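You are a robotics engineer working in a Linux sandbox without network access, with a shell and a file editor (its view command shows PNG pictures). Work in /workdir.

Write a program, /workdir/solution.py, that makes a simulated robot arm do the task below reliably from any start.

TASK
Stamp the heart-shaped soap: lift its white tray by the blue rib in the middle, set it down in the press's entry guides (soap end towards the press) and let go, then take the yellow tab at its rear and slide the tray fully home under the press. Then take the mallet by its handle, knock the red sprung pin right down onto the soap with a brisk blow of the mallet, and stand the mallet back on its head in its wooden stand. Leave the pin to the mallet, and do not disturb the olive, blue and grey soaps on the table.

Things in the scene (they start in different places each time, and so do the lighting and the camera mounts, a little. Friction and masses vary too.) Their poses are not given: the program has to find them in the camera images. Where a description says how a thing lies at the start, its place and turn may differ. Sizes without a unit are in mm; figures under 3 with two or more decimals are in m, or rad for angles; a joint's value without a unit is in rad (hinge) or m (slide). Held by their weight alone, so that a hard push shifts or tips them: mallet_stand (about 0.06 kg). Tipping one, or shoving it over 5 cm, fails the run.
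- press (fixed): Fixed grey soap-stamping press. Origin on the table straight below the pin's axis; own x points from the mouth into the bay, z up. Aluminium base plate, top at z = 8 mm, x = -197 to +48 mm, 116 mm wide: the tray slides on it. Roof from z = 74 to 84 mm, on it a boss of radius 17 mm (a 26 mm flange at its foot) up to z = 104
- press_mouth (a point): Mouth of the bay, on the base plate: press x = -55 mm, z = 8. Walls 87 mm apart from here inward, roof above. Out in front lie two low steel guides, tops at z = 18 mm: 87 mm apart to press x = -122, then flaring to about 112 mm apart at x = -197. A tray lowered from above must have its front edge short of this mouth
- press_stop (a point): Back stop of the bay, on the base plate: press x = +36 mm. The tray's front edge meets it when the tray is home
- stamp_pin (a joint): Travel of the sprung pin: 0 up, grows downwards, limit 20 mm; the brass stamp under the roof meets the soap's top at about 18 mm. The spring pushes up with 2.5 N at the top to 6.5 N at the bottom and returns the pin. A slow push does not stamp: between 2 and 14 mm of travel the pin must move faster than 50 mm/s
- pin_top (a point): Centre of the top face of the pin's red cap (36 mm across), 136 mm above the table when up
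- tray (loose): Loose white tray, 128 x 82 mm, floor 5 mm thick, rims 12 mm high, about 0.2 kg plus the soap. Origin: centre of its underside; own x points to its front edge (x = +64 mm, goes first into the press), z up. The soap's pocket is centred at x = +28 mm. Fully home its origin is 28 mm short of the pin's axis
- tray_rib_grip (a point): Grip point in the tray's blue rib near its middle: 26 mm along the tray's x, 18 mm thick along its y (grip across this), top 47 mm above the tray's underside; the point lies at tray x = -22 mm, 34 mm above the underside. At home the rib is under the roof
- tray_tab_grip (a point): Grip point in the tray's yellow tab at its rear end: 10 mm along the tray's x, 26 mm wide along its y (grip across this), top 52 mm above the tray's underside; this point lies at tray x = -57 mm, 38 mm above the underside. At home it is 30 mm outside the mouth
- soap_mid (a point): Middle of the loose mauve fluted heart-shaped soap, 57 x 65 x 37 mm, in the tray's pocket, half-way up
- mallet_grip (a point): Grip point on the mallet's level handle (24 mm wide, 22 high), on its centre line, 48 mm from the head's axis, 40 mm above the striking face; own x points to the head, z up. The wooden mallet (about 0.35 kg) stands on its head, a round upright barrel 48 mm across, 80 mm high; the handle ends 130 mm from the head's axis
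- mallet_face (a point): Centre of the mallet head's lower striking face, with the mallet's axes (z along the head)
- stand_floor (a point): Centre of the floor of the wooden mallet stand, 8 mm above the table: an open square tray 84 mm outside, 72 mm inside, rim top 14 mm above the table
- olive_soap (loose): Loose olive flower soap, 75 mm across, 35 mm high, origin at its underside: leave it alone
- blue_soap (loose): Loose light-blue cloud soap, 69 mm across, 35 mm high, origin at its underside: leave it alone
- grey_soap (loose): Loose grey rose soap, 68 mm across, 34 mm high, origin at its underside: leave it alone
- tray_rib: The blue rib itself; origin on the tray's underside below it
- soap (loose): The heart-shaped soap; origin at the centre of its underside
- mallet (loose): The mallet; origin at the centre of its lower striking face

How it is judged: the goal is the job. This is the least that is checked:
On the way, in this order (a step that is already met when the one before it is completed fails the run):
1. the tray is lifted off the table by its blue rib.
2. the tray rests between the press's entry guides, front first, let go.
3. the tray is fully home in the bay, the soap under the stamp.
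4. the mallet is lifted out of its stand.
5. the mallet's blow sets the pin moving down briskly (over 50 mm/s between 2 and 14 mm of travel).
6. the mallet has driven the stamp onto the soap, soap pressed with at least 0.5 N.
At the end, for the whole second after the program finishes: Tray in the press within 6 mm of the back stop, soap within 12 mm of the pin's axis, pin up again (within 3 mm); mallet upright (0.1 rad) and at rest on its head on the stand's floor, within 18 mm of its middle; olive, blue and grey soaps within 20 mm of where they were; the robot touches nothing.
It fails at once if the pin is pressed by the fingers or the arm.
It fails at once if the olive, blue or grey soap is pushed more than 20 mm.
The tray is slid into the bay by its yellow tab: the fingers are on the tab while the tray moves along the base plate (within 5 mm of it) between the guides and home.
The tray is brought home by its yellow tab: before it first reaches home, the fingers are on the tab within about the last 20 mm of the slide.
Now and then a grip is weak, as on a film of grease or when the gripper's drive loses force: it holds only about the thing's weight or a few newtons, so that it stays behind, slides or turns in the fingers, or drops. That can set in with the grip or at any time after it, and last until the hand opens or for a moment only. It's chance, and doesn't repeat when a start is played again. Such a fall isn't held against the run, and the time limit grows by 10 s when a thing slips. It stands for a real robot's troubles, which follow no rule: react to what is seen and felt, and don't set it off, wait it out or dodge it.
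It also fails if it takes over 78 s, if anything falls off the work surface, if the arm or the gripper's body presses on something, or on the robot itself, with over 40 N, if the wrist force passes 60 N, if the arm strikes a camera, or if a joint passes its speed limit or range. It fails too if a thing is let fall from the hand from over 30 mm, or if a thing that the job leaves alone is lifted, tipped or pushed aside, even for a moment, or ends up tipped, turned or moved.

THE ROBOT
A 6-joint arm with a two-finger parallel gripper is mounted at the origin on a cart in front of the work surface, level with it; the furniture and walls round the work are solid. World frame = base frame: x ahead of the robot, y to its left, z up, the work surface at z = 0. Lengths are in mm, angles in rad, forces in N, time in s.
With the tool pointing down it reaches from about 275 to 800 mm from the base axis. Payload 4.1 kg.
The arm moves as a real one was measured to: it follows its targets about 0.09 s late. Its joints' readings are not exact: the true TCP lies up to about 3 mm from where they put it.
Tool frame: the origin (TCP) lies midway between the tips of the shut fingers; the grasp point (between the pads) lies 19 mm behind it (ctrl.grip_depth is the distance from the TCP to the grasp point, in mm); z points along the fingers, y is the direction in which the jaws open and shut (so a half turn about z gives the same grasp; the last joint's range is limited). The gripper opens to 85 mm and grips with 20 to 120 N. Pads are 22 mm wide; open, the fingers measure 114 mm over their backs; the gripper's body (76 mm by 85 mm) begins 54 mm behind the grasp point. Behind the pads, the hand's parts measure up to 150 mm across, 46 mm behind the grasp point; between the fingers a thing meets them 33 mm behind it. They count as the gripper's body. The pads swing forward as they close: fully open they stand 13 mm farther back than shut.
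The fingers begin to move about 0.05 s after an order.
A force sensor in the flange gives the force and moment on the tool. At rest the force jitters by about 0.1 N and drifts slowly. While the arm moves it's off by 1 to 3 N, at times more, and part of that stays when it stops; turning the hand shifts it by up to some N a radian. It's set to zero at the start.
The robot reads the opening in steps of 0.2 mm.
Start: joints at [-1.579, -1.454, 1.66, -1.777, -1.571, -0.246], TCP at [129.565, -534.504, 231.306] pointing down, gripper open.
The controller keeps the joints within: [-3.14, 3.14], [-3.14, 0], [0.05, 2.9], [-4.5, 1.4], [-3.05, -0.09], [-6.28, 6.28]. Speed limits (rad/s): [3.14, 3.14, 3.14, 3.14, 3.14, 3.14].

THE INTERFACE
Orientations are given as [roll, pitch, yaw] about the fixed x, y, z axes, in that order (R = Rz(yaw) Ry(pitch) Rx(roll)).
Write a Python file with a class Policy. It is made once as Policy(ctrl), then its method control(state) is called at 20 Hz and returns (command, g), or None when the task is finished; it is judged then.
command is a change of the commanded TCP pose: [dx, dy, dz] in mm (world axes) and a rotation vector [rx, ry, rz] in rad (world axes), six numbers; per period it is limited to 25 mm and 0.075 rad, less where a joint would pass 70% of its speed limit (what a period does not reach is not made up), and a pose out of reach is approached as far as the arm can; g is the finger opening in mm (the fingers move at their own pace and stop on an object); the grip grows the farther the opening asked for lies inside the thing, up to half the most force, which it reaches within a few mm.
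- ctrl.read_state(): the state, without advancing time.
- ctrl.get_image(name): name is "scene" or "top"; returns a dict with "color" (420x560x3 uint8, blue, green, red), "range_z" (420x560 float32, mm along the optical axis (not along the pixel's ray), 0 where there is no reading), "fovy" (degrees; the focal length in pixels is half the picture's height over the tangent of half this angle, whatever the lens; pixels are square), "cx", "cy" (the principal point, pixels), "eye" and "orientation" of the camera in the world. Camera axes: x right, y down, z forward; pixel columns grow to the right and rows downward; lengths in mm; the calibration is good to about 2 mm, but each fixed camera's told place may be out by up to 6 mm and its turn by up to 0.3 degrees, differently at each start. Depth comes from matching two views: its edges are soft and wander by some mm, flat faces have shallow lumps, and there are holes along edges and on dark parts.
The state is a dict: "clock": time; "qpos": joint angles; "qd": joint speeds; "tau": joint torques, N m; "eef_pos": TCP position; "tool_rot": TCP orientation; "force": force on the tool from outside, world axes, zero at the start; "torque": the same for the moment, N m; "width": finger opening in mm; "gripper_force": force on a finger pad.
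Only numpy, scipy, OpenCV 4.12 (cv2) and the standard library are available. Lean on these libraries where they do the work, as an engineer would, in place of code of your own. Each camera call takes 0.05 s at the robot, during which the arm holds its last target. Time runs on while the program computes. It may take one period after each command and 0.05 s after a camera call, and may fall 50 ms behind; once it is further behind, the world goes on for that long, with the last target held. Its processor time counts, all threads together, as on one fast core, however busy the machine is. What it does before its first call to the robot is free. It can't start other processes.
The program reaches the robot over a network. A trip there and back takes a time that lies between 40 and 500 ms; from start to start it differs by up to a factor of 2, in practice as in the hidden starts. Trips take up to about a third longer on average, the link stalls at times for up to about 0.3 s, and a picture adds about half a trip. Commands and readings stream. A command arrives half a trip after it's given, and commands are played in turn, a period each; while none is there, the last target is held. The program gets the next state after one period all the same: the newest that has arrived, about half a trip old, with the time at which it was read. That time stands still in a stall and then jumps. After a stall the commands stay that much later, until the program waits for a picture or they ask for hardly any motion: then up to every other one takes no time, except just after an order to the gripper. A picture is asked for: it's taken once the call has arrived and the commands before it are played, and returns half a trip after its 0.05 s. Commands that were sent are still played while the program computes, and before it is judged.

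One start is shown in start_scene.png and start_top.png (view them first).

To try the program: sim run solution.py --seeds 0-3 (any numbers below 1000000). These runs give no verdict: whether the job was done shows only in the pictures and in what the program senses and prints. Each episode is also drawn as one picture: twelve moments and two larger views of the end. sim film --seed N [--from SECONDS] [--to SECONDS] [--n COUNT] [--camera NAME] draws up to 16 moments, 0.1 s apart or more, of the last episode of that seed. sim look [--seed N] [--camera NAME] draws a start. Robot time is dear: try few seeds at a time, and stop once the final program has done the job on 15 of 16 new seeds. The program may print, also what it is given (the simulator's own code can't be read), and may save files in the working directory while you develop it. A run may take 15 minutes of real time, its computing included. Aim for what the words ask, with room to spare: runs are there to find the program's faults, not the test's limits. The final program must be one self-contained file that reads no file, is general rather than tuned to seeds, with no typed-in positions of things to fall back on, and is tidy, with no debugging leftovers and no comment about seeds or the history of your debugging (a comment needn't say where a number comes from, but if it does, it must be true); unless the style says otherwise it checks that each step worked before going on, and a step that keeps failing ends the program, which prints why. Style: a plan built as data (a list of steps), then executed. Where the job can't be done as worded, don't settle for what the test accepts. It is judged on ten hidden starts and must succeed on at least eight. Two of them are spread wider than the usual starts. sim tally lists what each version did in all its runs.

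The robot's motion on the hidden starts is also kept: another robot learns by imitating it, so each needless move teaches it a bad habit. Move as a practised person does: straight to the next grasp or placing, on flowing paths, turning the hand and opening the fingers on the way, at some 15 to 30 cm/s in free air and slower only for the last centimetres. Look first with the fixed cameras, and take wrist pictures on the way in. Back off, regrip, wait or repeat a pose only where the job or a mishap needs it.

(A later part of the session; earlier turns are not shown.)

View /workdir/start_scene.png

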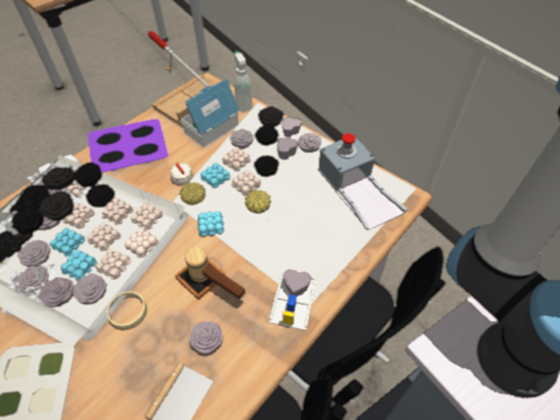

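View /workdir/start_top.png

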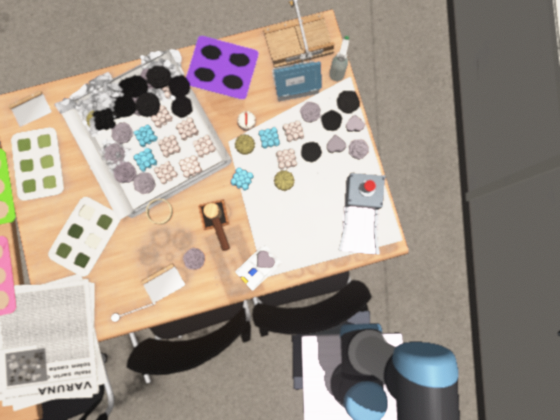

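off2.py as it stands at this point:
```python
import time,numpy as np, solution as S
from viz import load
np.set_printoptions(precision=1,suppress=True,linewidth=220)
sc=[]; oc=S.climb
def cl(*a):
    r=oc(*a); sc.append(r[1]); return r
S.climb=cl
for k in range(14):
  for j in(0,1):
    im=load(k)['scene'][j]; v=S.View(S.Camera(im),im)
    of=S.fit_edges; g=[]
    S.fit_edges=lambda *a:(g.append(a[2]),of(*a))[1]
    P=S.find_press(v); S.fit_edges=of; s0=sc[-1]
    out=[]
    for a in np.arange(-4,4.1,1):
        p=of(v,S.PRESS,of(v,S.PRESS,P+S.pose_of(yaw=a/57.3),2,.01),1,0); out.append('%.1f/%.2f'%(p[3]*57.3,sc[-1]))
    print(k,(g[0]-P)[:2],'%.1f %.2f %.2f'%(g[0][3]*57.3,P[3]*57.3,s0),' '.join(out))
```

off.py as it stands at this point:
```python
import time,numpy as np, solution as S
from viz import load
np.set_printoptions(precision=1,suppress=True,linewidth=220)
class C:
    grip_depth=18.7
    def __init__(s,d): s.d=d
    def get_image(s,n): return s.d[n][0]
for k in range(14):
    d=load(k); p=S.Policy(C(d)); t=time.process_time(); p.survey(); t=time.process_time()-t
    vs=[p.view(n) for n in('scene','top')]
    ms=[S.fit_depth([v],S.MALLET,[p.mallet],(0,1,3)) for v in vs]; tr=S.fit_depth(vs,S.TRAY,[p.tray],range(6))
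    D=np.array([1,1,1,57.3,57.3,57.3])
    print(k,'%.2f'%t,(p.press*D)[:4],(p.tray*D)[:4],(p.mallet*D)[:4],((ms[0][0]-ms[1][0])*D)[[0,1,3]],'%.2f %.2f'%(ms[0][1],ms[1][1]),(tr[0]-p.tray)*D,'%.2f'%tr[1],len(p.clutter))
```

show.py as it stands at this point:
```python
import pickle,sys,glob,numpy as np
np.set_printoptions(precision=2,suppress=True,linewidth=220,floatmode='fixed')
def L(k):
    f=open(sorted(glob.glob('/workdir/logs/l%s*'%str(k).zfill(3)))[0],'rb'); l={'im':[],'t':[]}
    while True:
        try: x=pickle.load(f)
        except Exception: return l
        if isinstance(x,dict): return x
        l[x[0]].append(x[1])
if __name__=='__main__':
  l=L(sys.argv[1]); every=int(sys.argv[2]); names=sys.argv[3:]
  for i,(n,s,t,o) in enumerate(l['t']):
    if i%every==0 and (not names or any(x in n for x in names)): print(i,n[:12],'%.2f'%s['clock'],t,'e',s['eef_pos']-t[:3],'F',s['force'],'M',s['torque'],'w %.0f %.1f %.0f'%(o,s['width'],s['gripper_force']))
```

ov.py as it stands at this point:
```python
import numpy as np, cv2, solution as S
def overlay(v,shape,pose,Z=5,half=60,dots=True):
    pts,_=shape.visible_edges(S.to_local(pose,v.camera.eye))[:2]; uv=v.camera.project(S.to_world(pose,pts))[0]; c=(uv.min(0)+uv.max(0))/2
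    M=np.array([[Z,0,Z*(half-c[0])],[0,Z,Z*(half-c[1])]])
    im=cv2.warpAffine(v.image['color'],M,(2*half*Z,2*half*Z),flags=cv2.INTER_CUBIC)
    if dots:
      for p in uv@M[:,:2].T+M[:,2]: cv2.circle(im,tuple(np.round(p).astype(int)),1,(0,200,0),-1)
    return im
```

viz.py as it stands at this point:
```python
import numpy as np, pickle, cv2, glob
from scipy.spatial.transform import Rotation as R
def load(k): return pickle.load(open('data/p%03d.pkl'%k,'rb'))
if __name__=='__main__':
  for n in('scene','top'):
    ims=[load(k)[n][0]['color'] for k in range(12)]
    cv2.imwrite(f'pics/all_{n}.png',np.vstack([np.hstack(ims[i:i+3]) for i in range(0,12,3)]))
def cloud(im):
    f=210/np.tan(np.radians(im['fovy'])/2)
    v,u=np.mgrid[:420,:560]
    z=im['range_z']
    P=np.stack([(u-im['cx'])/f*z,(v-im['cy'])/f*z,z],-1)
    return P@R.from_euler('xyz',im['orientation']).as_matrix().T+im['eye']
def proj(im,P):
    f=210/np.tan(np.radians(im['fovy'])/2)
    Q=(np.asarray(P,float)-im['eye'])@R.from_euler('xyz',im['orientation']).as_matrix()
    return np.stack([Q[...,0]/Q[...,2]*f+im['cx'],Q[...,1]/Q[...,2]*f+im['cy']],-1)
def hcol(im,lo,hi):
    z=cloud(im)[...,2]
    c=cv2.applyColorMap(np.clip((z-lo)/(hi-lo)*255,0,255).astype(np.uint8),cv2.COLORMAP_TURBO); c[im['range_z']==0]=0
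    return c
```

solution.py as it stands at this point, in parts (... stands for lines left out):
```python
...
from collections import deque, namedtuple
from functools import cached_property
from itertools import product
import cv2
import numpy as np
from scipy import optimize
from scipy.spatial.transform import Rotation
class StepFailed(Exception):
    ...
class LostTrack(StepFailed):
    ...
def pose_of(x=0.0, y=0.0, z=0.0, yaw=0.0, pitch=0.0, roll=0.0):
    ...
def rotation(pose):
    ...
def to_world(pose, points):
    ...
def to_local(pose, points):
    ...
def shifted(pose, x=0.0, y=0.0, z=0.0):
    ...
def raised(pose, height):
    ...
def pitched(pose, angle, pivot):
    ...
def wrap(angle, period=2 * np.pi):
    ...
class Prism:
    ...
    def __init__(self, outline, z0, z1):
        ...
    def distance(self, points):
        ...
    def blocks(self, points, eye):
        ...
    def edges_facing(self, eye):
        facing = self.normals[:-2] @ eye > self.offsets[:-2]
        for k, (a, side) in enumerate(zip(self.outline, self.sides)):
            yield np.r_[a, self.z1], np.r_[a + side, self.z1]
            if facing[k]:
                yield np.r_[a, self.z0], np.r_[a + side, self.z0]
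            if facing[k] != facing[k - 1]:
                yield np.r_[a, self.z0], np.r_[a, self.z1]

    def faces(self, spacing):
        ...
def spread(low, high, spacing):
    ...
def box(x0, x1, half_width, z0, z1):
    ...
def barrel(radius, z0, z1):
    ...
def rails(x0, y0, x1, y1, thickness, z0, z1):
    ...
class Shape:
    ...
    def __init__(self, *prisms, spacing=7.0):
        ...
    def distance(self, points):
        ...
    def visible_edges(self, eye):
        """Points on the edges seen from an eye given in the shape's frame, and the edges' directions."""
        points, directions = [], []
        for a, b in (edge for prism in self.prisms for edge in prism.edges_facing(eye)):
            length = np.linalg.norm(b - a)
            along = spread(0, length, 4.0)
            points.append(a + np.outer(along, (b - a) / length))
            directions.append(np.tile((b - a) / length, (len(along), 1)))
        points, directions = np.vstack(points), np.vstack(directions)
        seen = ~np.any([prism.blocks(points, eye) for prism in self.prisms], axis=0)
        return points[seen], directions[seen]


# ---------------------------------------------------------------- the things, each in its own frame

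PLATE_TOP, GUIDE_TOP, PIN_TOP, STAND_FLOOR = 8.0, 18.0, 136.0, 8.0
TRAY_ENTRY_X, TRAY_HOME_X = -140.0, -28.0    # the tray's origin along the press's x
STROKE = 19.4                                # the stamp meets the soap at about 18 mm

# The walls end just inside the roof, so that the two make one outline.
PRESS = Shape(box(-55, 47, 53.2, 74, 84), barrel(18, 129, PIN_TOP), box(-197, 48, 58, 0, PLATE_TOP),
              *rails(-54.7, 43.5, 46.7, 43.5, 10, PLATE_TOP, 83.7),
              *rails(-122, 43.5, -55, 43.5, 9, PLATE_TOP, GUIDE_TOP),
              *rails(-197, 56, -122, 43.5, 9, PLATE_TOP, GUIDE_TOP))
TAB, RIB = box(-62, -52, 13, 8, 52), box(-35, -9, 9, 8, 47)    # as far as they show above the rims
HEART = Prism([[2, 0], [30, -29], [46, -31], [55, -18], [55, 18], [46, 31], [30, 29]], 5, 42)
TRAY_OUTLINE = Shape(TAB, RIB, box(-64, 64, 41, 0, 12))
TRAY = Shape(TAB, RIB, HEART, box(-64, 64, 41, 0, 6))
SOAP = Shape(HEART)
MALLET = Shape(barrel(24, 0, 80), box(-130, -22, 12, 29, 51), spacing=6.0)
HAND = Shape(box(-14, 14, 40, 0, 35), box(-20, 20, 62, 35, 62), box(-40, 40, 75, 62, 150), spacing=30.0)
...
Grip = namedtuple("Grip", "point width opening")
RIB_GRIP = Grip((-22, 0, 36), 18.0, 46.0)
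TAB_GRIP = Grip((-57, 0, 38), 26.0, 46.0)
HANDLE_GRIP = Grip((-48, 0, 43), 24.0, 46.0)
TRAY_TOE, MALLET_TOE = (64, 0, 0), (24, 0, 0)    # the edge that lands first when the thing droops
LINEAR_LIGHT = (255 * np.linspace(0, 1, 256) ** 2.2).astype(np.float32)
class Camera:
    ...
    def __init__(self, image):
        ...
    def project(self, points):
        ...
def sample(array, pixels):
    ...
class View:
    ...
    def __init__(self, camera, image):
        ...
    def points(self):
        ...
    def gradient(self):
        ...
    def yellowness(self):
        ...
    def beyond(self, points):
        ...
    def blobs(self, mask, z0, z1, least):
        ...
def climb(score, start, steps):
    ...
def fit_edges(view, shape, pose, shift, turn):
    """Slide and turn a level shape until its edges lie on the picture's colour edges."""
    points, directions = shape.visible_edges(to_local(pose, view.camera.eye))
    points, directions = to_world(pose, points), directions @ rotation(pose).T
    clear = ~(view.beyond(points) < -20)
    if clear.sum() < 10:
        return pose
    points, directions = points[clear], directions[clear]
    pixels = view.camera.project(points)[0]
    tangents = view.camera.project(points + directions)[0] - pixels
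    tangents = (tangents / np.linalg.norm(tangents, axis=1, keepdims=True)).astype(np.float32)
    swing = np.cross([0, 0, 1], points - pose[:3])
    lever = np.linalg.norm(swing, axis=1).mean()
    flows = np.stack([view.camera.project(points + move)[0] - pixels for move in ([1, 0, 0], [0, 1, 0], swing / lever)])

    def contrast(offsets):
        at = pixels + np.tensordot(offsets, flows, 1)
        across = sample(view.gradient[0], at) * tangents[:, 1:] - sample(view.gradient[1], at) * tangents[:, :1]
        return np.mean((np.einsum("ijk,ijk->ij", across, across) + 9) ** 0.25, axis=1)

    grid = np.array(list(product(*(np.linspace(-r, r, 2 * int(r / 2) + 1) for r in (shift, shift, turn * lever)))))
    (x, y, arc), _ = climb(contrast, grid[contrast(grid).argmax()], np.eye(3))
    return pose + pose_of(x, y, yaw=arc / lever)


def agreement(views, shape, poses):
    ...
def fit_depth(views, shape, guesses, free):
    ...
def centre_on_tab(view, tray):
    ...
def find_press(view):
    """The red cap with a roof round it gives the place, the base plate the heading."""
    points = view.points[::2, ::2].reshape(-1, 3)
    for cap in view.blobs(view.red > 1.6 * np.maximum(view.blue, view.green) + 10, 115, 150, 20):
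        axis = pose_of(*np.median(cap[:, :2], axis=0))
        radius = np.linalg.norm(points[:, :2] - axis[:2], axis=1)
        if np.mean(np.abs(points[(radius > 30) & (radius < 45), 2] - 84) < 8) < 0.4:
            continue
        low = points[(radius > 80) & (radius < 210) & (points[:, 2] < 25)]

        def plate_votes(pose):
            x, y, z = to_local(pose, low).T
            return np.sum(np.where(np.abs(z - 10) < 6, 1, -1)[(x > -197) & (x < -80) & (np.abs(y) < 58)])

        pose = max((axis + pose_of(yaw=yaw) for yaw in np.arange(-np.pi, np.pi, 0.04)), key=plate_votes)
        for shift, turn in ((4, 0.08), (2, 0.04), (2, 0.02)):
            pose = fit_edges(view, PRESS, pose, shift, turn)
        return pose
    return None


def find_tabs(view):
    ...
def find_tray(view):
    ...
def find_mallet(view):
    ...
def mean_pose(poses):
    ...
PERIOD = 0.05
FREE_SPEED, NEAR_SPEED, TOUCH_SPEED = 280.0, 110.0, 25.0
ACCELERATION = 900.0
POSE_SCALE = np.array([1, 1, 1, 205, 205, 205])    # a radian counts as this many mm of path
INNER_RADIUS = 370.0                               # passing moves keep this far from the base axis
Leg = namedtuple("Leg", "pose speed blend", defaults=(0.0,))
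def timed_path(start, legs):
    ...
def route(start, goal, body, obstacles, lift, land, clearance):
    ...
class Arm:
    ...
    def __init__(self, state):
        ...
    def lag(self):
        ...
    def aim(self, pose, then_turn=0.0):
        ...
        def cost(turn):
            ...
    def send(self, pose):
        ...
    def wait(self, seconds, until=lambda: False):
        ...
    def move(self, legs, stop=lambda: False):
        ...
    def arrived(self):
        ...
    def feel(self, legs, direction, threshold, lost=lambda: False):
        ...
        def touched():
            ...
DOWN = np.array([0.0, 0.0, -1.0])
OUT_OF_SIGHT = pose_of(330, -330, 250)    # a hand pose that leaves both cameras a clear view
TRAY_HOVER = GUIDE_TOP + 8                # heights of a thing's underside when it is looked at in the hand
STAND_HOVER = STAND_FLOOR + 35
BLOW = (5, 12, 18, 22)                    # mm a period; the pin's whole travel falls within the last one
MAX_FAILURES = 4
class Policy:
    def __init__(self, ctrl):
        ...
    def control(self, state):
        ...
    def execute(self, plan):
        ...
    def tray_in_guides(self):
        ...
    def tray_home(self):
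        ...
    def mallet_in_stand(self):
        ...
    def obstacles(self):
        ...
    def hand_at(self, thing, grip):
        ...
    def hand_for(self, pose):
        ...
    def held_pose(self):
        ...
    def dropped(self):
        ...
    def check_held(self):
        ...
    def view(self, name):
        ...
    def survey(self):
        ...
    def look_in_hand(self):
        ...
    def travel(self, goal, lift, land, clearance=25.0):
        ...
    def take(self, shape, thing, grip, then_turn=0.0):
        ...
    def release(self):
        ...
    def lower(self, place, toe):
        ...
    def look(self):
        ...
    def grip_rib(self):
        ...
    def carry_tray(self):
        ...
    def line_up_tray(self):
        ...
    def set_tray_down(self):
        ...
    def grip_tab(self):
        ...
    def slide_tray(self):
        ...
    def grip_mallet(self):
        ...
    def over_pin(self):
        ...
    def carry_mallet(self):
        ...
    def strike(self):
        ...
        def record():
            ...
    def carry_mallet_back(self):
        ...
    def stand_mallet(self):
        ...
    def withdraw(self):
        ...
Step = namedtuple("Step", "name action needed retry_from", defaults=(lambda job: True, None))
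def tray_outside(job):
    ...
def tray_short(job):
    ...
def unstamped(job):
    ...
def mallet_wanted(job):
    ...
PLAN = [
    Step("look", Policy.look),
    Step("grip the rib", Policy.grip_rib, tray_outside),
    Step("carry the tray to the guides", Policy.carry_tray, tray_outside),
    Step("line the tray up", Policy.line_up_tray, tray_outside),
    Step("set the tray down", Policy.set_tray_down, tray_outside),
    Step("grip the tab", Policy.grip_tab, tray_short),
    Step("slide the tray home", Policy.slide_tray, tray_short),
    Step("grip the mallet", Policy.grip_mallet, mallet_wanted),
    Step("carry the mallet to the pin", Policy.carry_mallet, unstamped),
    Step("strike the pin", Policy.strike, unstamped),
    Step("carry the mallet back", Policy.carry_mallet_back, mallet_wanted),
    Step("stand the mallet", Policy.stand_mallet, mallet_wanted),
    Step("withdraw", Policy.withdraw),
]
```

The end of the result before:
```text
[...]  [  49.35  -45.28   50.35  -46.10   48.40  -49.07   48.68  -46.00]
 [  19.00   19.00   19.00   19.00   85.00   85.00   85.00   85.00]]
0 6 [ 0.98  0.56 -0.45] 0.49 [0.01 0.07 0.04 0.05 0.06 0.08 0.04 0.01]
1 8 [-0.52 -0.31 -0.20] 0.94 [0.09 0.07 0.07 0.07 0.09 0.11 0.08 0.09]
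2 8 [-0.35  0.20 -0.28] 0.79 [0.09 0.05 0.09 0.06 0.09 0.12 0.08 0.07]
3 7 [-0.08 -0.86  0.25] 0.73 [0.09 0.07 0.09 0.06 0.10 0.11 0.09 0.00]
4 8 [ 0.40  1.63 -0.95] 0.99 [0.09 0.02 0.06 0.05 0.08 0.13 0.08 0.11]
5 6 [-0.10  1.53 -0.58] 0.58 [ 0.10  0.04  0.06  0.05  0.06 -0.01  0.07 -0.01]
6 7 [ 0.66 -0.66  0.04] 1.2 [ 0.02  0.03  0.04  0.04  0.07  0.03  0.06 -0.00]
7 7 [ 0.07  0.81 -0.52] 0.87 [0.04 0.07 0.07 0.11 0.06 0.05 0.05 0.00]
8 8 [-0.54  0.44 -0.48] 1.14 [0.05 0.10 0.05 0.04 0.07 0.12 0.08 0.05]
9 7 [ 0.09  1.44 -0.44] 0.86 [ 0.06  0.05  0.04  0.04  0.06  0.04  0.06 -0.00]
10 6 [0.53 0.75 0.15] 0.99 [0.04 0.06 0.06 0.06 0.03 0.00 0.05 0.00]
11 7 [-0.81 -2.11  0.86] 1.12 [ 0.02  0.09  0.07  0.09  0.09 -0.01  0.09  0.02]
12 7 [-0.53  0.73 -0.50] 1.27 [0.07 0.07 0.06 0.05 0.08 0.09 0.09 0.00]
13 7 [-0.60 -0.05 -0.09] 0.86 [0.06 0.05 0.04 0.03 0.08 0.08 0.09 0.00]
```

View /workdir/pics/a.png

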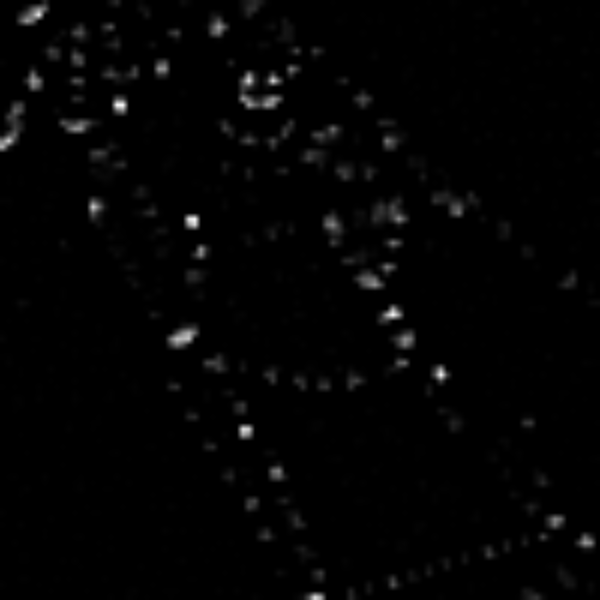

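```bash
cd /workdir; cp solution.py s_unsigned.py; python3 - <<'E'
s=open('solution.py').read()
s=s.replace('''        facing = self.normals[:-2] @ eye > self.offsets[:-2]
        for k, (a, side) in enumerate(zip(self.outline, self.sides)):
            yield np.r_[a, self.z1], np.r_[a + side, self.z1]
            if facing[k]:
                yield np.r_[a, self.z0], np.r_[a + side, self.z0]
            if facing[k] != facing[k - 1]:
                yield np.r_[a, self.z0], np.r_[a, self.z1]
''','''        """Each edge's ends, and whether it runs clockwise round a side face that the eye sees."""
        facing = self.normals[:-2] @ eye > self.offsets[:-2]
        for k, (a, side) in enumerate(zip(self.outline, self.sides)):
            yield np.r_[a, self.z1], np.r_[a + side, self.z1], facing[k]
            if facing[k]:
                yield np.r_[a + side, self.z0], np.r_[a, self.z0], True
            if facing[k] != facing[k - 1]:
                yield np.r_[a, self.z0], np.r_[a, self.z1], False
''')
a=s.index('        """Points on the edges seen');b=s.index("# ---------------------------------------------------------------- the things")
s=s[:a]+'''        """Points on the edges seen from an eye in the shape's frame, their directions, and which border a side."""
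        rows = []
        for a, b, borders_side in (edge for prism in self.prisms for edge in prism.edges_facing(eye)):
            length = np.linalg.norm(b - a)
            direction = (b - a) / length
            rows += [[*(a + along * direction), *direction, borders_side] for along in spread(0, length, 4.0)]
        rows = np.array(rows)
        rows = rows[~np.any([prism.blocks(rows[:, :3], eye) for prism in self.prisms], axis=0)]
        return rows[:, :3], rows[:, 3:6], rows[:, 6] > 0


'''+s[b:]
s=s.replace("    points, directions = shape.visible_edges(","    points, directions, borders_side = shape.visible_edges(")
s=s.replace("points, directions = points[clear], directions[clear]","points, directions, borders_side = points[clear], directions[clear], borders_side[clear]")
s=s.replace('''        return np.mean((np.einsum("ijk,ijk->ij", across, across) + 9) ** 0.25, axis=1)''','''        across = np.where(borders_side[:, None], np.maximum(across, 0), across)    # sides are darker than tops
        return np.mean((np.einsum("ijk,ijk->ij", across, across) + 9) ** 0.25, axis=1)''')
s=s.replace("for shift, turn in ((4, 0.08), (2, 0.04), (2, 0.02)):","for shift, turn in ((8, 0.12), (2, 0.03)):")
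open('solution.py','w').write(s)
E
OMP_NUM_THREADS=1 python3 off2.py | awk 'NR%2'; python3 off4.py | tail -14 | cut -c1-40;  OMP_NUM_THREADS=1 python3 off.py | cut -c1-90
```

```text
0 [-4.7  0.4] 12.5 10.23 6.31 10.2/6.30 10.2/6.30 10.2/6.30 10.3/6.31 10.2/6.30 10.2/6.31 10.3/6.31 10.2/6.31 10.2/6.30
1 [-3.5  2.2] -8.1 -11.12 5.78 -11.1/5.77 -11.1/5.78 -11.1/5.78 -11.1/5.78 -11.1/5.78 -11.1/5.78 -11.1/5.78 -11.1/5.78 -11.1/5.78
2 [-5.3  1.4] -3.5 -6.22 6.38 -6.2/6.38 -6.3/6.38 -6.2/6.38 -6.2/6.38 -6.2/6.38 -6.2/6.38 -6.2/6.38 -6.2/6.38 -6.2/6.38
3 [-5.1  3.5] -8.1 -9.07 5.50 -9.1/5.50 -9.1/5.50 -9.1/5.50 -9.2/5.50 -9.1/5.50 -9.1/5.50 -9.1/5.50 -9.1/5.50 -9.1/5.50
4 [-2.6  0.1] -3.5 -4.64 7.16 -4.7/7.16 -4.7/7.16 -4.6/7.16 -4.6/7.16 -4.6/7.16 -4.6/7.16 -4.6/7.16 -4.6/7.16 -4.6/7.16
5 [-3.7  0.3] -3.5 -6.07 6.52 -6.1/6.52 -6.1/6.52 -6.1/6.52 -6.1/6.52 -6.1/6.52 -6.1/6.52 -6.1/6.52 -6.1/6.52 -6.0/6.52
6 [-5.7  3. ] 1.1 -2.67 6.20 -2.7/6.21 -2.7/6.21 -2.7/6.20 -2.7/6.20 -2.7/6.21 -2.7/6.21 -2.7/6.20 -2.6/6.21 -2.7/6.21
7 [-2.8  3. ] -5.8 -6.28 6.49 -6.3/6.49 -6.3/6.49 -6.3/6.49 -6.3/6.49 -6.3/6.49 -6.3/6.49 -6.3/6.49 -6.3/6.49 -6.3/6.49
8 [-4.   3.4] 10.2 6.43 7.09 6.4/7.09 6.4/7.09 6.4/7.09 6.5/7.09 6.5/7.09 6.4/7.09 6.4/7.09 6.4/7.09 6.5/7.09
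9 [-4.3  4.1] 7.9 6.63 6.34 6.6/6.34 6.6/6.34 6.6/6.34 6.6/6.34 6.6/6.34 6.6/6.34 6.6/6.34 6.6/6.34 6.6/6.34
10 [-4.1  2.6] 5.6 3.20 6.09 3.2/6.09 3.2/6.09 3.2/6.09 3.2/6.09 3.2/6.08 3.2/6.09 3.2/6.09 3.2/6.09 3.2/6.09
11 [-5.7  3.3] -5.8 -10.76 4.53 -10.8/4.53 -10.9/4.53 -10.9/4.53 -10.9/4.53 -10.9/4.53 -11.0/4.53 -10.9/4.53 -10.9/4.53 -10.9/4.53
12 [-4.9  0.9] -5.8 -5.93 6.53 -6.0/6.53 -6.0/6.53 -6.0/6.53 -6.0/6.53 -6.0/6.53 -5.9/6.53 -6.0/6.53 -5.9/6.53 -5.9/6.53
13 [-3.6  2.5] 14.8 10.61 6.26 10.6/6.26 10.6/6.26 10.5/6.26 10.7/6.26 10.6/6.26 10.7/6.26 10.6/6.26 10.6/6.26 10.6/6.26
0 6 [-1.21  0.84 -0.04] 0.53 [-0.00  0.0
1 8 [-0.64 -0.33 -0.22] 0.9 [0.10 0.07 0
2 8 [-0.30  0.47 -0.24] 0.8 [0.09 0.05 0
3 7 [-0.30 -0.84  0.17] 0.69 [0.09 0.07 
4 8 [ 0.29  1.66 -0.90] 0.97 [0.09 0.02 
5 6 [-0.31  1.50 -0.55] 0.63 [ 0.10  0.0
6 7 [ 0.39 -0.66  0.10] 1.2 [ 0.02  0.03
7 7 [ 0.12  0.89 -0.46] 0.87 [ 0.04  0.0
8 8 [ 0.68  0.43 -0.65] 1.1 [0.05 0.10 0
9 7 [ 0.04  1.45 -0.45] 0.87 [ 0.06  0.0
10 6 [0.34 0.82 0.34] 0.89 [0.04 0.06 0.
11 7 [-0.58 -2.23  1.30] 1.24 [ 0.02  0.
12 7 [ 0.30  0.74 -0.39] 1.28 [0.07 0.07
13 7 [ 0.84 -0.05 -0.05] 0.85 [0.05 0.05
0 0.48 [642.1  52.9   0.   10.2] [ 413.6  304.     0.  -152.5] [541.9 207.4   8.    0.4] [
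1 0.40 [621.7  14.6   0.  -11.1] [481.6 457.3   0.  -53.2] [525.6 221.8   8.  -31.9] [-1.7
2 0.45 [596.7  45.4   0.   -6.2] [579.  329.5   0.  -47. ] [432.7 242.9   8.  -29.4] [-2.3
3 0.47 [614.  -11.9   0.   -9.1] [501.6 478.3   0.  -70.5] [510.8 290.1   8.  -10.2] [-0.1
4 0.45 [551.4 113.1   0.   -4.6] [375.9 294.    0.  -23.8] [566.5 371.4   8.  -24. ] [0.3 
5 0.43 [635.  -18.    0.   -6.1] [ 431.3  266.4    0.  -152. ] [526.9 428.8   8.   -9.8] [
6 0.45 [626.  -26.3   0.   -2.7] [450.8 322.3   0.  -19.7] [395.8 473.5   8.   38.8] [ 2.6
7 0.48 [592.2 -47.7   0.   -6.3] [442.  367.1   0.  148.9] [386.8 247.6   8.  -18.9] [-0.2
8 0.53 [569.9  51.9   0.    6.4] [430.3 242.    0.   59.8] [553.9 363.4   8.  -38.2] [-3.5
9 0.45 [617.3 -10.8   0.    6.6] [399.7 352.7   0.   90.4] [613.5 317.6   8.  -18.8] [-1.2
10 0.42 [610.  -12.3   0.    3.2] [543.8 309.    0.   -1.2] [412.2 455.1   8.   -0. ] [ 1.
11 0.37 [626.7 -29.4   0.  -10.8] [ 426.2  192.     0.  -164.9] [620.4 349.1   8.  -12.4] 
12 0.38 [598.5 -51.3   0.   -5.9] [551.2 379.3   0.   91.1] [477.4 211.8   8.   -4. ] [ 2.
13 0.46 [603.7 -31.5   0.   10.6] [379.  215.2   0.  120.4] [565.9 426.3   8.    5.4] [ 1.
```

```bash
cd /workdir; cat solution.py devtail.py > dev.py; sim run dev.py --seeds 6-11
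```

```text
seed 6: ran (23.52 s, 0.24 s of it while the program computed)
  peaks (forces smoothed over 0.04 s; joint_speed as a share of its limit): {'wrist_N': 23.81, 'joint_speed': 0.26}
  printed:
    LOG /workdir/logs/l008_1685.pkl
    in hand [ 1.1 -1.9  1.8] 0.002 0.31
    hover [-135.34   -1.12   26.  ]
    early 3.7208248381991567
    stop 1.9997274256148934
    in hand [ 1.4  6.1 -4. ] -0.015 0.35
    in hand2 [-1.5  6.4 -6. ] 0.014 0.32
    in hand [-3.   0.2  6.9] -0.015 0.31
    in hand2 [-4.9 -0.2  7.2] -0.01 0.3
    early 1.1694714553893988
    final [ 1.59  3.38 -1.65  0.   -0.01 -0.01] 0.26
    'withdraw' failed: the mallet had slipped in the fingers and must be gripped afresh.
    'look' failed: no second look yet.
    'look' failed: no second look yet.
    'look' failed: no second look yet.
    Giving up: 'look' keeps failing: no second look yet.
seed 7: ran (23.63 s, 0.34 s of it while the program computed)
  peaks (forces smoothed over 0.04 s; joint_speed as a share of its limit): {'wrist_N': 25.53, 'joint_speed': 0.3}
  printed:
    LOG /workdir/logs/l006_1683.pkl
    in hand [-9.1 -3.3  2.4] 0.003 0.28
    in hand2 [-8.3 -3.3  2.8] 0.001 0.27
    early 11.432477402395236
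    'set the tray down' failed: it did not come down on the base plate.
    early -2.918552520464239
    stop 2.0299198139268504
    in hand [-1.8  2.  -3.4] -0.002 0.12
    in hand2 [-4.3 -2.9 -5.1] 0.02 0.16
    blow [21.2 21.2 19.1 16.8  8.3  4.7]
    in hand [ 4.3 -3.2  3.4] -0.02 0.17
    in hand2 [ 5.1 -3.9  1.8] 0.001 0.16
    early -0.22450436666724016
    final [-1.27 -0.7  -2.08  0.    0.01  0.03] 0.27
    The soap is stamped and the mallet is back in its stand.
seed 8: ran (22.91 s, 0.27 s of it while the program computed)
  peaks (forces smoothed over 0.04 s; joint_speed as a share of its limit): {'wrist_N': 27.74, 'joint_speed': 0.3}
  printed:
    LOG /workdir/logs/l007_1688.pkl
    in hand [ 1.  -3.2  2.6] -0.009 0.32
    hover [-137.07   -2.55   26.  ]
    early 2.821621983384677
    stop 1.6379021442624229
    in hand [-0.5  1.4  2.7] -0.051 0.16
    in hand2 [-0.6  1.5  2.4] -0.048 0.16
    blow [13.3 13.3 17.4 15.5  8.5  4.7]
    in hand [ 2.4 -2.6  1.4] 0.017 0.19
    in hand2 [-1.2  1.6  1.1] 0.014 0.21
    early 1.3510136312566772
    final [-2.95  1.93 -0.69  0.   -0.    0.01] 0.47
    The soap is stamped and the mallet is back in its stand.
seed 9: ran (12.12 s, 0.22 s of it while the program computed)
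  peaks (forces smoothed over 0.04 s; joint_speed as a share of its limit): {'wrist_N': 4.83, 'joint_speed': 0.31}
  printed:
    LOG /workdir/logs/l009_1687.pkl
    in hand [-0.7 -3.5  1.9] -0.001 0.36
    hover [-139.42   -1.5    26.  ]
    early 6.059929670852288
    'set the tray down' failed: it did not come down on the base plate.
    early None
    'set the tray down' failed: it did not come down on the base plate.
    early None
    'set the tray down' failed: it did not come down on the base plate.
    early None
    Giving up: 'set the tray down' keeps failing: it did not come down on the base plate.
seed 10: ran (22.72 s, 0.23 s of it while the program computed)
  peaks (forces smoothed over 0.04 s; joint_speed as a share of its limit): {'wrist_N': 21.23, 'joint_speed': 0.3}
  printed:
    LOG /workdir/logs/l010_1716.pkl
    in hand [1.2 0.5 2. ] -0.029 0.34
    hover [-136.5    -1.28   26.  ]
    early 2.4611848312600806
    stop 2.599347316469499
    in hand [-4.8  5.2 -0.1] -0.038 0.17
    in hand2 [-6.4  2.7  2.1] -0.05 0.16
    blow [21.8 21.8 17.7 15.2  6.5  3.8]
    in hand [ 2.6 -3.4  3.9] -0.014 0.19
    in hand2 [ 1.4 -3.3  0.9] 0.011 0.19
    early 27.47523993454856
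    final [-12.09  -2.21   7.7    0.     0.08  -0.02] 0.35
    The soap is stamped and the mallet is back in its stand.
seed 11: ran (22.07 s, 0.08 s of it while the program computed)
  peaks (forces smoothed over 0.04 s; joint_speed as a share of its limit): {'wrist_N': 15.38, 'joint_speed': 0.47}
  printed:
    LOG /workdir/logs/l011_1725.pkl
    in hand [-8.5 -1.8  2.4] -0.019 0.28
    in hand2 [-8.3 -1.8  2.4] -0.028 0.28
    early 8.83993443668075
    'set the tray down' failed: it did not come down on the base plate.
    early -2.644587002292994
    stop 1.1421108271550269
    in hand [-0.8  4.7  0.7] -0.065 0.14
    in hand2 [ 2.9  2.5 -1.4] -0.024 0.16
    blow [ 0.8 17.8 17.8 14.7 10.3  4.4]
    in hand [ 1.8 -0.9  1.9] -0.008 0.21
    in hand2 [ 2.  -0.8  2.5] -0.017 0.21
    early 1.9184228843437587
    final [-0.29  0.04 -1.1   0.   -0.    0.06] 0.41
    The soap is stamped and the mallet is back in its stand.
seed 6 drawn, picture: /workdir/pics/film_26_6.png
seed 7 drawn, picture: /workdir/pics/film_26_7.png
seed 8 drawn, picture: /workdir/pics/film_26_8.png
seed 9 drawn, picture: /workdir/pics/film_26_9.png
seed 10 drawn, picture: /workdir/pics/film_26_10.png
seed 11 drawn, picture: /workdir/pics/film_26_11.png
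6 run
```

```bash
cd /workdir; python3 show.py 9 1 "set the" | head -32 | cut -c1-170; python3 show.py 10 1 "stand the" | head -12; python3 show.py 7 2 slide| tail -22; cat > v10.py <<'E'
from ov import *
from show import L
from viz import hcol
rows=[]
for k in(6,7,8,10):
  l=L(k); cam=S.Camera(l['im'][0][3]); r=[]
  for name,n,i,im in l['im'][2:5]:
    c=cam.project(l['t'][i-1][2][:3]+[0,0,20])[0]; Z=3;half=50
    M=np.array([[Z,0,Z*(half-c[0])],[0,Z,Z*(half-c[1])]]); z=l['t'][i-1][2][2]
    r+=[cv2.warpAffine(a,M,(300,300),flags=cv2.INTER_CUBIC) for a in(im['color'],hcol(im,z-40,z+90))]
  rows.append(np.hstack(r))
cv2.imwrite('pics/a.png',np.vstack(rows))
E
python3 v10.py
```

View /workdir/pics/a.png

```text
114 set the tray 6.12 [408.75  34.99  42.43   0.11   0.00   0.00] e [-0.02 -0.20 12.96] F [-2.94 -2.45 -4.07] M [-0.03  0.08 -0.08] w 18 17.2 60
115 set the tray 6.33 [408.34  35.79  39.81   0.11   0.00   0.00] e [ 0.22 -1.15  3.33] F [-3.30 -2.41 -4.18] M [ 0.02  0.07 -0.08] w 18 17.2 60
116 set the tray 6.38 [408.21  36.02  37.04   0.11   0.00   0.00] e [ 0.44 -1.31  5.93] F [-3.55 -2.58 -3.78] M [ 0.01  0.11 -0.05] w 18 17.5 35
117 set the tray 6.43 [408.21  36.02  34.75   0.11   0.00   0.00] e [ 0.46 -1.06  7.55] F [-2.53 -1.44 -2.36] M [ 0.25 -0.06 -0.05] w 18 18.0 2
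118 set the tray 6.48 [408.21  36.02  32.45   0.11   0.00   0.00] e [ 0.25 -0.55  8.01] F [-1.77 -2.18 -2.03] M [ 0.06 -0.11 -0.06] w 18 18.0 1
119 set the tray 6.53 [408.21  36.02  30.27   0.11   0.00   0.00] e [-0.02 -0.18  7.76] F [-3.16 -1.17 -2.47] M [ 0.05  0.04 -0.06] w 18 18.0 1
120 set the tray 6.58 [408.21  36.02  29.04   0.11   0.00   0.00] e [-0.11 -0.03  6.59] F [-3.61 -1.01 -2.66] M [ 0.04  0.05 -0.06] w 18 18.0 1
121 set the tray 6.63 [408.21  36.02  27.89   0.11   0.00   0.00] e [-0.14  0.02  5.42] F [-3.32 -0.80 -1.74] M [ 0.03  0.03 -0.04] w 18 18.0 1
122 set the tray 6.68 [408.21  36.02  28.87   0.11   0.00   0.00] e [0.08 0.00 2.49] F [-3.18 -0.77  2.58] M [ 0.25  0.02 -0.06] w 18 18.0 2
123 set the tray 6.73 [408.21  36.02  30.19   0.11   0.00   0.00] e [ 0.14 -0.01 -0.37] F [-3.61 -1.28  2.72] M [ 0.24  0.02 -0.07] w 18 18.0 2
124 set the tray 6.78 [408.21  36.02  29.10   0.11   0.00   0.00] e [ 0.11 -0.01 -0.27] F [-2.90 -1.43  2.22] M [ 0.15 -0.09 -0.07] w 18 18.0 2
125 set the tray 6.83 [408.21  36.02  27.93   0.11   0.00   0.00] e [-0.04 -0.01  0.94] F [-3.32 -1.61 -3.33] M [ 0.07 -0.02 -0.07] w 18 18.0 1
126 set the tray 6.88 [408.21  36.02  26.77   0.11   0.00   0.00] e [-0.13  0.01  2.60] F [-3.58 -1.92 -2.05] M [ 0.05  0.01 -0.08] w 18 18.0 1
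127 set the tray 6.92 [408.21  36.02  25.61   0.11   0.00   0.00] e [-0.04 -0.00  3.65] F [-3.33 -2.20 -1.72] M [ 0.04  0.01 -0.08] w 18 18.0 1
128 set the tray 6.98 [408.21  36.02  24.90   0.11   0.00   0.00] e [ 0.14 -0.01  3.53] F [-4.02 -0.75  3.84] M [ 0.27  0.11 -0.05] w 18 18.0 2
129 set the tray 7.03 [408.21  36.02  24.90   0.11   0.00   0.00] e [0.20 0.01 2.70] F [-3.93 -1.16  2.75] M [ 0.29  0.05 -0.07] w 18 18.0 2
130 set the tray 7.08 [408.21  36.02  24.90   0.11   0.00   0.00] e [ 0.22 -0.01  1.43] F [-3.08 -1.20  3.00] M [ 0.28  0.03 -0.08] w 18 18.0 2
131 set the tray 7.13 [408.21  36.02  24.90   0.11   0.00   0.00] e [0.20 0.01 0.64] F [-3.24 -0.97  2.92] M [ 0.25 -0.03 -0.06] w 18 18.0 2
132 set the tray 7.18 [408.21  36.02  24.71   0.11   0.00   0.00] e [ 0.18 -0.00  0.48] F [-3.16 -1.32  3.66] M [ 0.27  0.03 -0.05] w 18 18.0 2
133 set the tray 7.23 [408.21  36.02  24.52   0.11   0.00   0.00] e [ 0.19 -0.00  0.59] F [-3.51 -1.36  3.34] M [ 0.27  0.09 -0.05] w 18 18.0 2
134 set the tray 7.28 [408.21  36.02  24.15   0.11   0.00   0.00] e [ 0.20 -0.00  0.92] F [-3.69 -1.23  3.42] M [ 0.29  0.12 -0.06] w 18 18.0 2
135 set the tray 7.33 [408.21  36.02  23.77   0.11   0.00   0.00] e [ 0.21 -0.00  1.19] F [-3.53 -1.28  3.34] M [ 0.29  0.10 -0.06] w 18 18.0 2
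136 set the tray 7.38 [408.21  36.02  23.40   0.11   0.00   0.00] e [ 0.21 -0.00  1.37] F [-3.14 -1.46  3.53] M [ 0.29  0.10 -0.06] w 18 18.0 2
137 set the tray 7.42 [408.21  36.02  23.02   0.11   0.00   0.00] e [ 0.23 -0.00  1.52] F [-3.51 -1.00  3.57] M [ 0.29  0.07 -0.08] w 18 18.0 2
138 set the tray 7.48 [408.21  36.02  22.65   0.11   0.00   0.00] e [0.22 0.01 1.49] F [-3.50 -1.35  3.54] M [ 0.31  0.05 -0.08] w 18 18.0 2
139 set the tray 7.53 [408.21  36.02  22.27   0.11   0.00   0.00] e [0.23 0.00 1.49] F [-3.39 -0.89  3.73] M [ 0.29  0.02 -0.07] w 18 18.0 2
140 set the tray 7.58 [408.21  36.02  22.09   0.11   0.00   0.00] e [ 0.26 -0.01  1.34] F [-3.28 -1.05  4.09] M [ 0.29  0.02 -0.06] w 18 18.0 2
141 set the tray 7.63 [408.21  36.02  21.90   0.11   0.00   0.00] e [0.24 0.00 1.13] F [-3.47 -0.80  3.77] M [ 0.31  0.05 -0.05] w 18 18.0 2
142 set the tray 7.68 [408.21  36.02  21.90   0.11   0.00   0.00] e [ 0.26 -0.01  0.78] F [-3.43 -0.80  4.29] M [ 0.31  0.01 -0.06] w 18 18.0 2
143 set the tray 7.73 [408.21  36.02  21.90   0.11   0.00   0.00] e [0.25 0.00 0.52] F [-2.75 -0.95  4.39] M [ 0.30  0.04 -0.05] w 18 18.0 2
144 set the tray 7.78 [408.21  36.02  21.90   0.11   0.00   0.00] e [0.23 0.00 0.33] F [-3.18 -0.80  4.28] M [ 0.30  0.00 -0.04] w 18 18.0 2
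145 set the tray 7.83 [408.21  36.02  21.90   0.11   0.00   0.00] e [ 0.23 -0.01  0.25] F [-3.09 -0.61  3.93] M [ 0.30  0.04 -0.05] w 18 18.0 2
379 stand the ma 19.97 [364.29 456.79  66.17  -0.01   0.00   0.00] e [-0.08 -0.46  9.04] F [ 0.17 -1.67 -3.28] M [0.13 0.19 0.07] w 24 23.1 59
380 stand the ma 20.16 [364.29 456.79  63.08  -0.01   0.00   0.00] e [-0.36 -0.23  3.80] F [ 1.10 -1.68 -3.56] M [0.05 0.16 0.08] w 24 23.1 59
381 stand the ma 20.21 [364.29 456.79  60.39  -0.01   0.00   0.00] e [-0.28 -0.19  6.45] F [ 0.91 -1.91 -2.68] M [0.04 0.16 0.09] w 24 23.1 59
382 stand the ma 20.26 [364.29 456.79  57.91  -0.01   0.00   0.00] e [-0.18 -0.09  8.49] F [ 0.68 -0.48 -2.13] M [0.30 0.24 0.14] w 24 24.0 13
383 stand the ma 20.31 [364.29 456.79  55.43  -0.01   0.00   0.00] e [-0.03 -0.04  9.32] F [ 0.62  0.31 -2.28] M [ 0.37 -0.03  0.11] w 24 24.0 5
384 stand the ma 20.36 [364.29 456.79  52.95  -0.01   0.00   0.00] e [-0.04 -0.03  9.30] F [ 1.74 -2.74 -2.90] M [-0.14 -0.16  0.02] w 24 24.0 4
385 stand the ma 20.41 [364.29 456.79  52.95  -0.01   0.00   0.00] e [-0.08  0.04  6.82] F [-1.40 -1.69  3.33] M [0.05 0.39 0.06] w 46 24.0 4
386 stand the ma 20.46 [364.29 456.79  52.95  -0.01   0.00   0.00] e [-0.05  0.12  4.46] F [-1.37 -2.40  3.12] M [0.04 0.38 0.04] w 46 24.0 4
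387 stand the ma 20.51 [364.29 456.79  52.95  -0.01   0.00   0.00] e [-0.07  0.08  2.04] F [ 0.01 -1.76  2.02] M [0.06 0.33 0.06] w 46 24.0 4
388 stand the ma 20.56 [364.29 456.79  52.95  -0.01   0.00   0.00] e [-0.14 -0.07  0.50] F [ 0.36 -2.04  0.32] M [0.01 0.04 0.06] w 46 28.7 0
176 slide the tr 9.71 [452.78 -26.50  27.30   0.12   0.00   0.00] e [-15.00  -1.76   0.01] F [-1.73  6.11  1.77] M [0.06 0.21 0.09] w 26 25.8 12
178 slide the tr 9.81 [460.13 -25.65  27.30   0.12   0.00   0.00] e [-14.99  -1.76   0.01] F [-1.37  6.33  2.20] M [0.06 0.24 0.08] w 26 25.8 12
180 slide the tr 9.91 [467.48 -24.79  27.30   0.12   0.00   0.00] e [-14.99  -1.76   0.03] F [-1.80  6.43  1.70] M [0.06 0.25 0.09] w 26 25.8 12
182 slide the tr 10.01 [474.83 -23.94  27.30   0.12   0.00   0.00] e [-14.98  -1.76   0.04] F [-1.99  6.97  1.19] M [0.05 0.25 0.10] w 26 25.8 12
184 slide the tr 10.11 [482.18 -23.08  27.30   0.12   0.00   0.00] e [-14.96  -1.78   0.06] F [-2.71  7.13  1.85] M [0.06 0.26 0.09] w 26 25.8 12
186 slide the tr 10.21 [489.53 -22.23  27.30   0.12   0.00   0.00] e [-14.97  -1.78   0.06] F [-1.96  6.57  1.81] M [0.07 0.26 0.10] w 26 25.8 12
188 slide the tr 10.31 [496.88 -21.38  27.30   0.12   0.00   0.00] e [-14.95  -1.77   0.07] F [-1.38  6.83  1.88] M [0.07 0.27 0.10] w 26 25.8 12
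190 slide the tr 10.41 [504.23 -20.52  27.30   0.12   0.00   0.00] e [-14.97  -1.77   0.06] F [-1.87  7.07  2.07] M [0.09 0.28 0.09] w 26 25.8 12
192 slide the tr 10.51 [511.58 -19.67  27.30   0.12   0.00   0.00] e [-14.95  -1.76   0.07] F [-1.85  6.57  2.38] M [0.06 0.30 0.08] w 26 25.8 12
194 slide the tr 10.61 [518.93 -18.81  27.30   0.12   0.00   0.00] e [-14.95  -1.77   0.09] F [-1.58  7.19  3.20] M [0.07 0.29 0.10] w 26 25.8 12
196 slide the tr 10.71 [524.87 -18.13  27.30   0.12   0.00   0.00] e [-13.51  -1.60   0.11] F [-1.94  6.37  2.72] M [0.08 0.31 0.09] w 26 25.8 12
198 slide the tr 10.81 [527.34 -17.84  27.30   0.12   0.00   0.00] e [-8.64 -1.03  0.13] F [-2.24  6.69  2.69] M [0.08 0.30 0.10] w 26 25.8 12
200 slide the tr 10.91 [529.82 -17.55  27.30   0.12   0.00   0.00] e [-5.40 -0.69  0.21] F [-1.66  6.22  3.21] M [0.08 0.30 0.11] w 26 25.8 12
202 slide the tr 11.01 [531.82 -17.32  27.30   0.12   0.00   0.00] e [-4.47 -0.59  0.20] F [-2.28  7.27  4.58] M [0.09 0.39 0.12] w 26 25.8 12
204 slide the tr 11.02 [531.82 -17.32  27.30   0.12   0.00   0.00] e [-4.27 -0.56  0.19] F [-2.00  7.54  4.81] M [0.06 0.38 0.12] w 26 25.8 12
206 slide the tr 11.02 [531.82 -17.32  27.30   0.12   0.00   0.00] e [-4.27 -0.56  0.19] F [-2.00  7.54  4.81] M [0.06 0.38 0.12] w 26 25.8 12
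208 slide the tr 11.31 [532.28 -17.26  27.30   0.12   0.00   0.00] e [-1.11 -0.20  0.21] F [-2.95  7.08  4.02] M [0.04 0.48 0.10] w 26 25.8 12
210 slide the tr 11.41 [533.10 -17.17  27.30   0.12   0.00   0.00] e [-1.32 -0.22  0.22] F [-1.94  7.16  3.39] M [0.09 0.37 0.12] w 26 25.8 12
212 slide the tr 11.50 [533.93 -17.07  27.30   0.12   0.00   0.00] e [-2.02 -0.33  0.21] F [-5.09  6.86  5.55] M [0.00 1.10 0.11] w 26 25.8 13
214 slide the tr 11.61 [533.93 -17.07  27.30   0.12   0.00   0.00] e [-1.87 -0.37  0.19] F [-13.62   4.89  12.81] M [-0.31  3.31  0.18] w 46 25.8 14
216 slide the tr 11.71 [533.93 -17.07  27.30   0.12   0.00   0.00] e [-1.58 -0.55  0.15] F [-21.22   2.48  16.65] M [-1.02  5.18  0.09] w 46 25.8 14
218 slide the tr 11.81 [533.93 -17.07  27.30   0.12   0.00   0.00] e [-0.55 -0.24  0.09] F [0.22 6.92 0.25] M [ 0.06 -0.13  0.10] w 46 29.4 0
```

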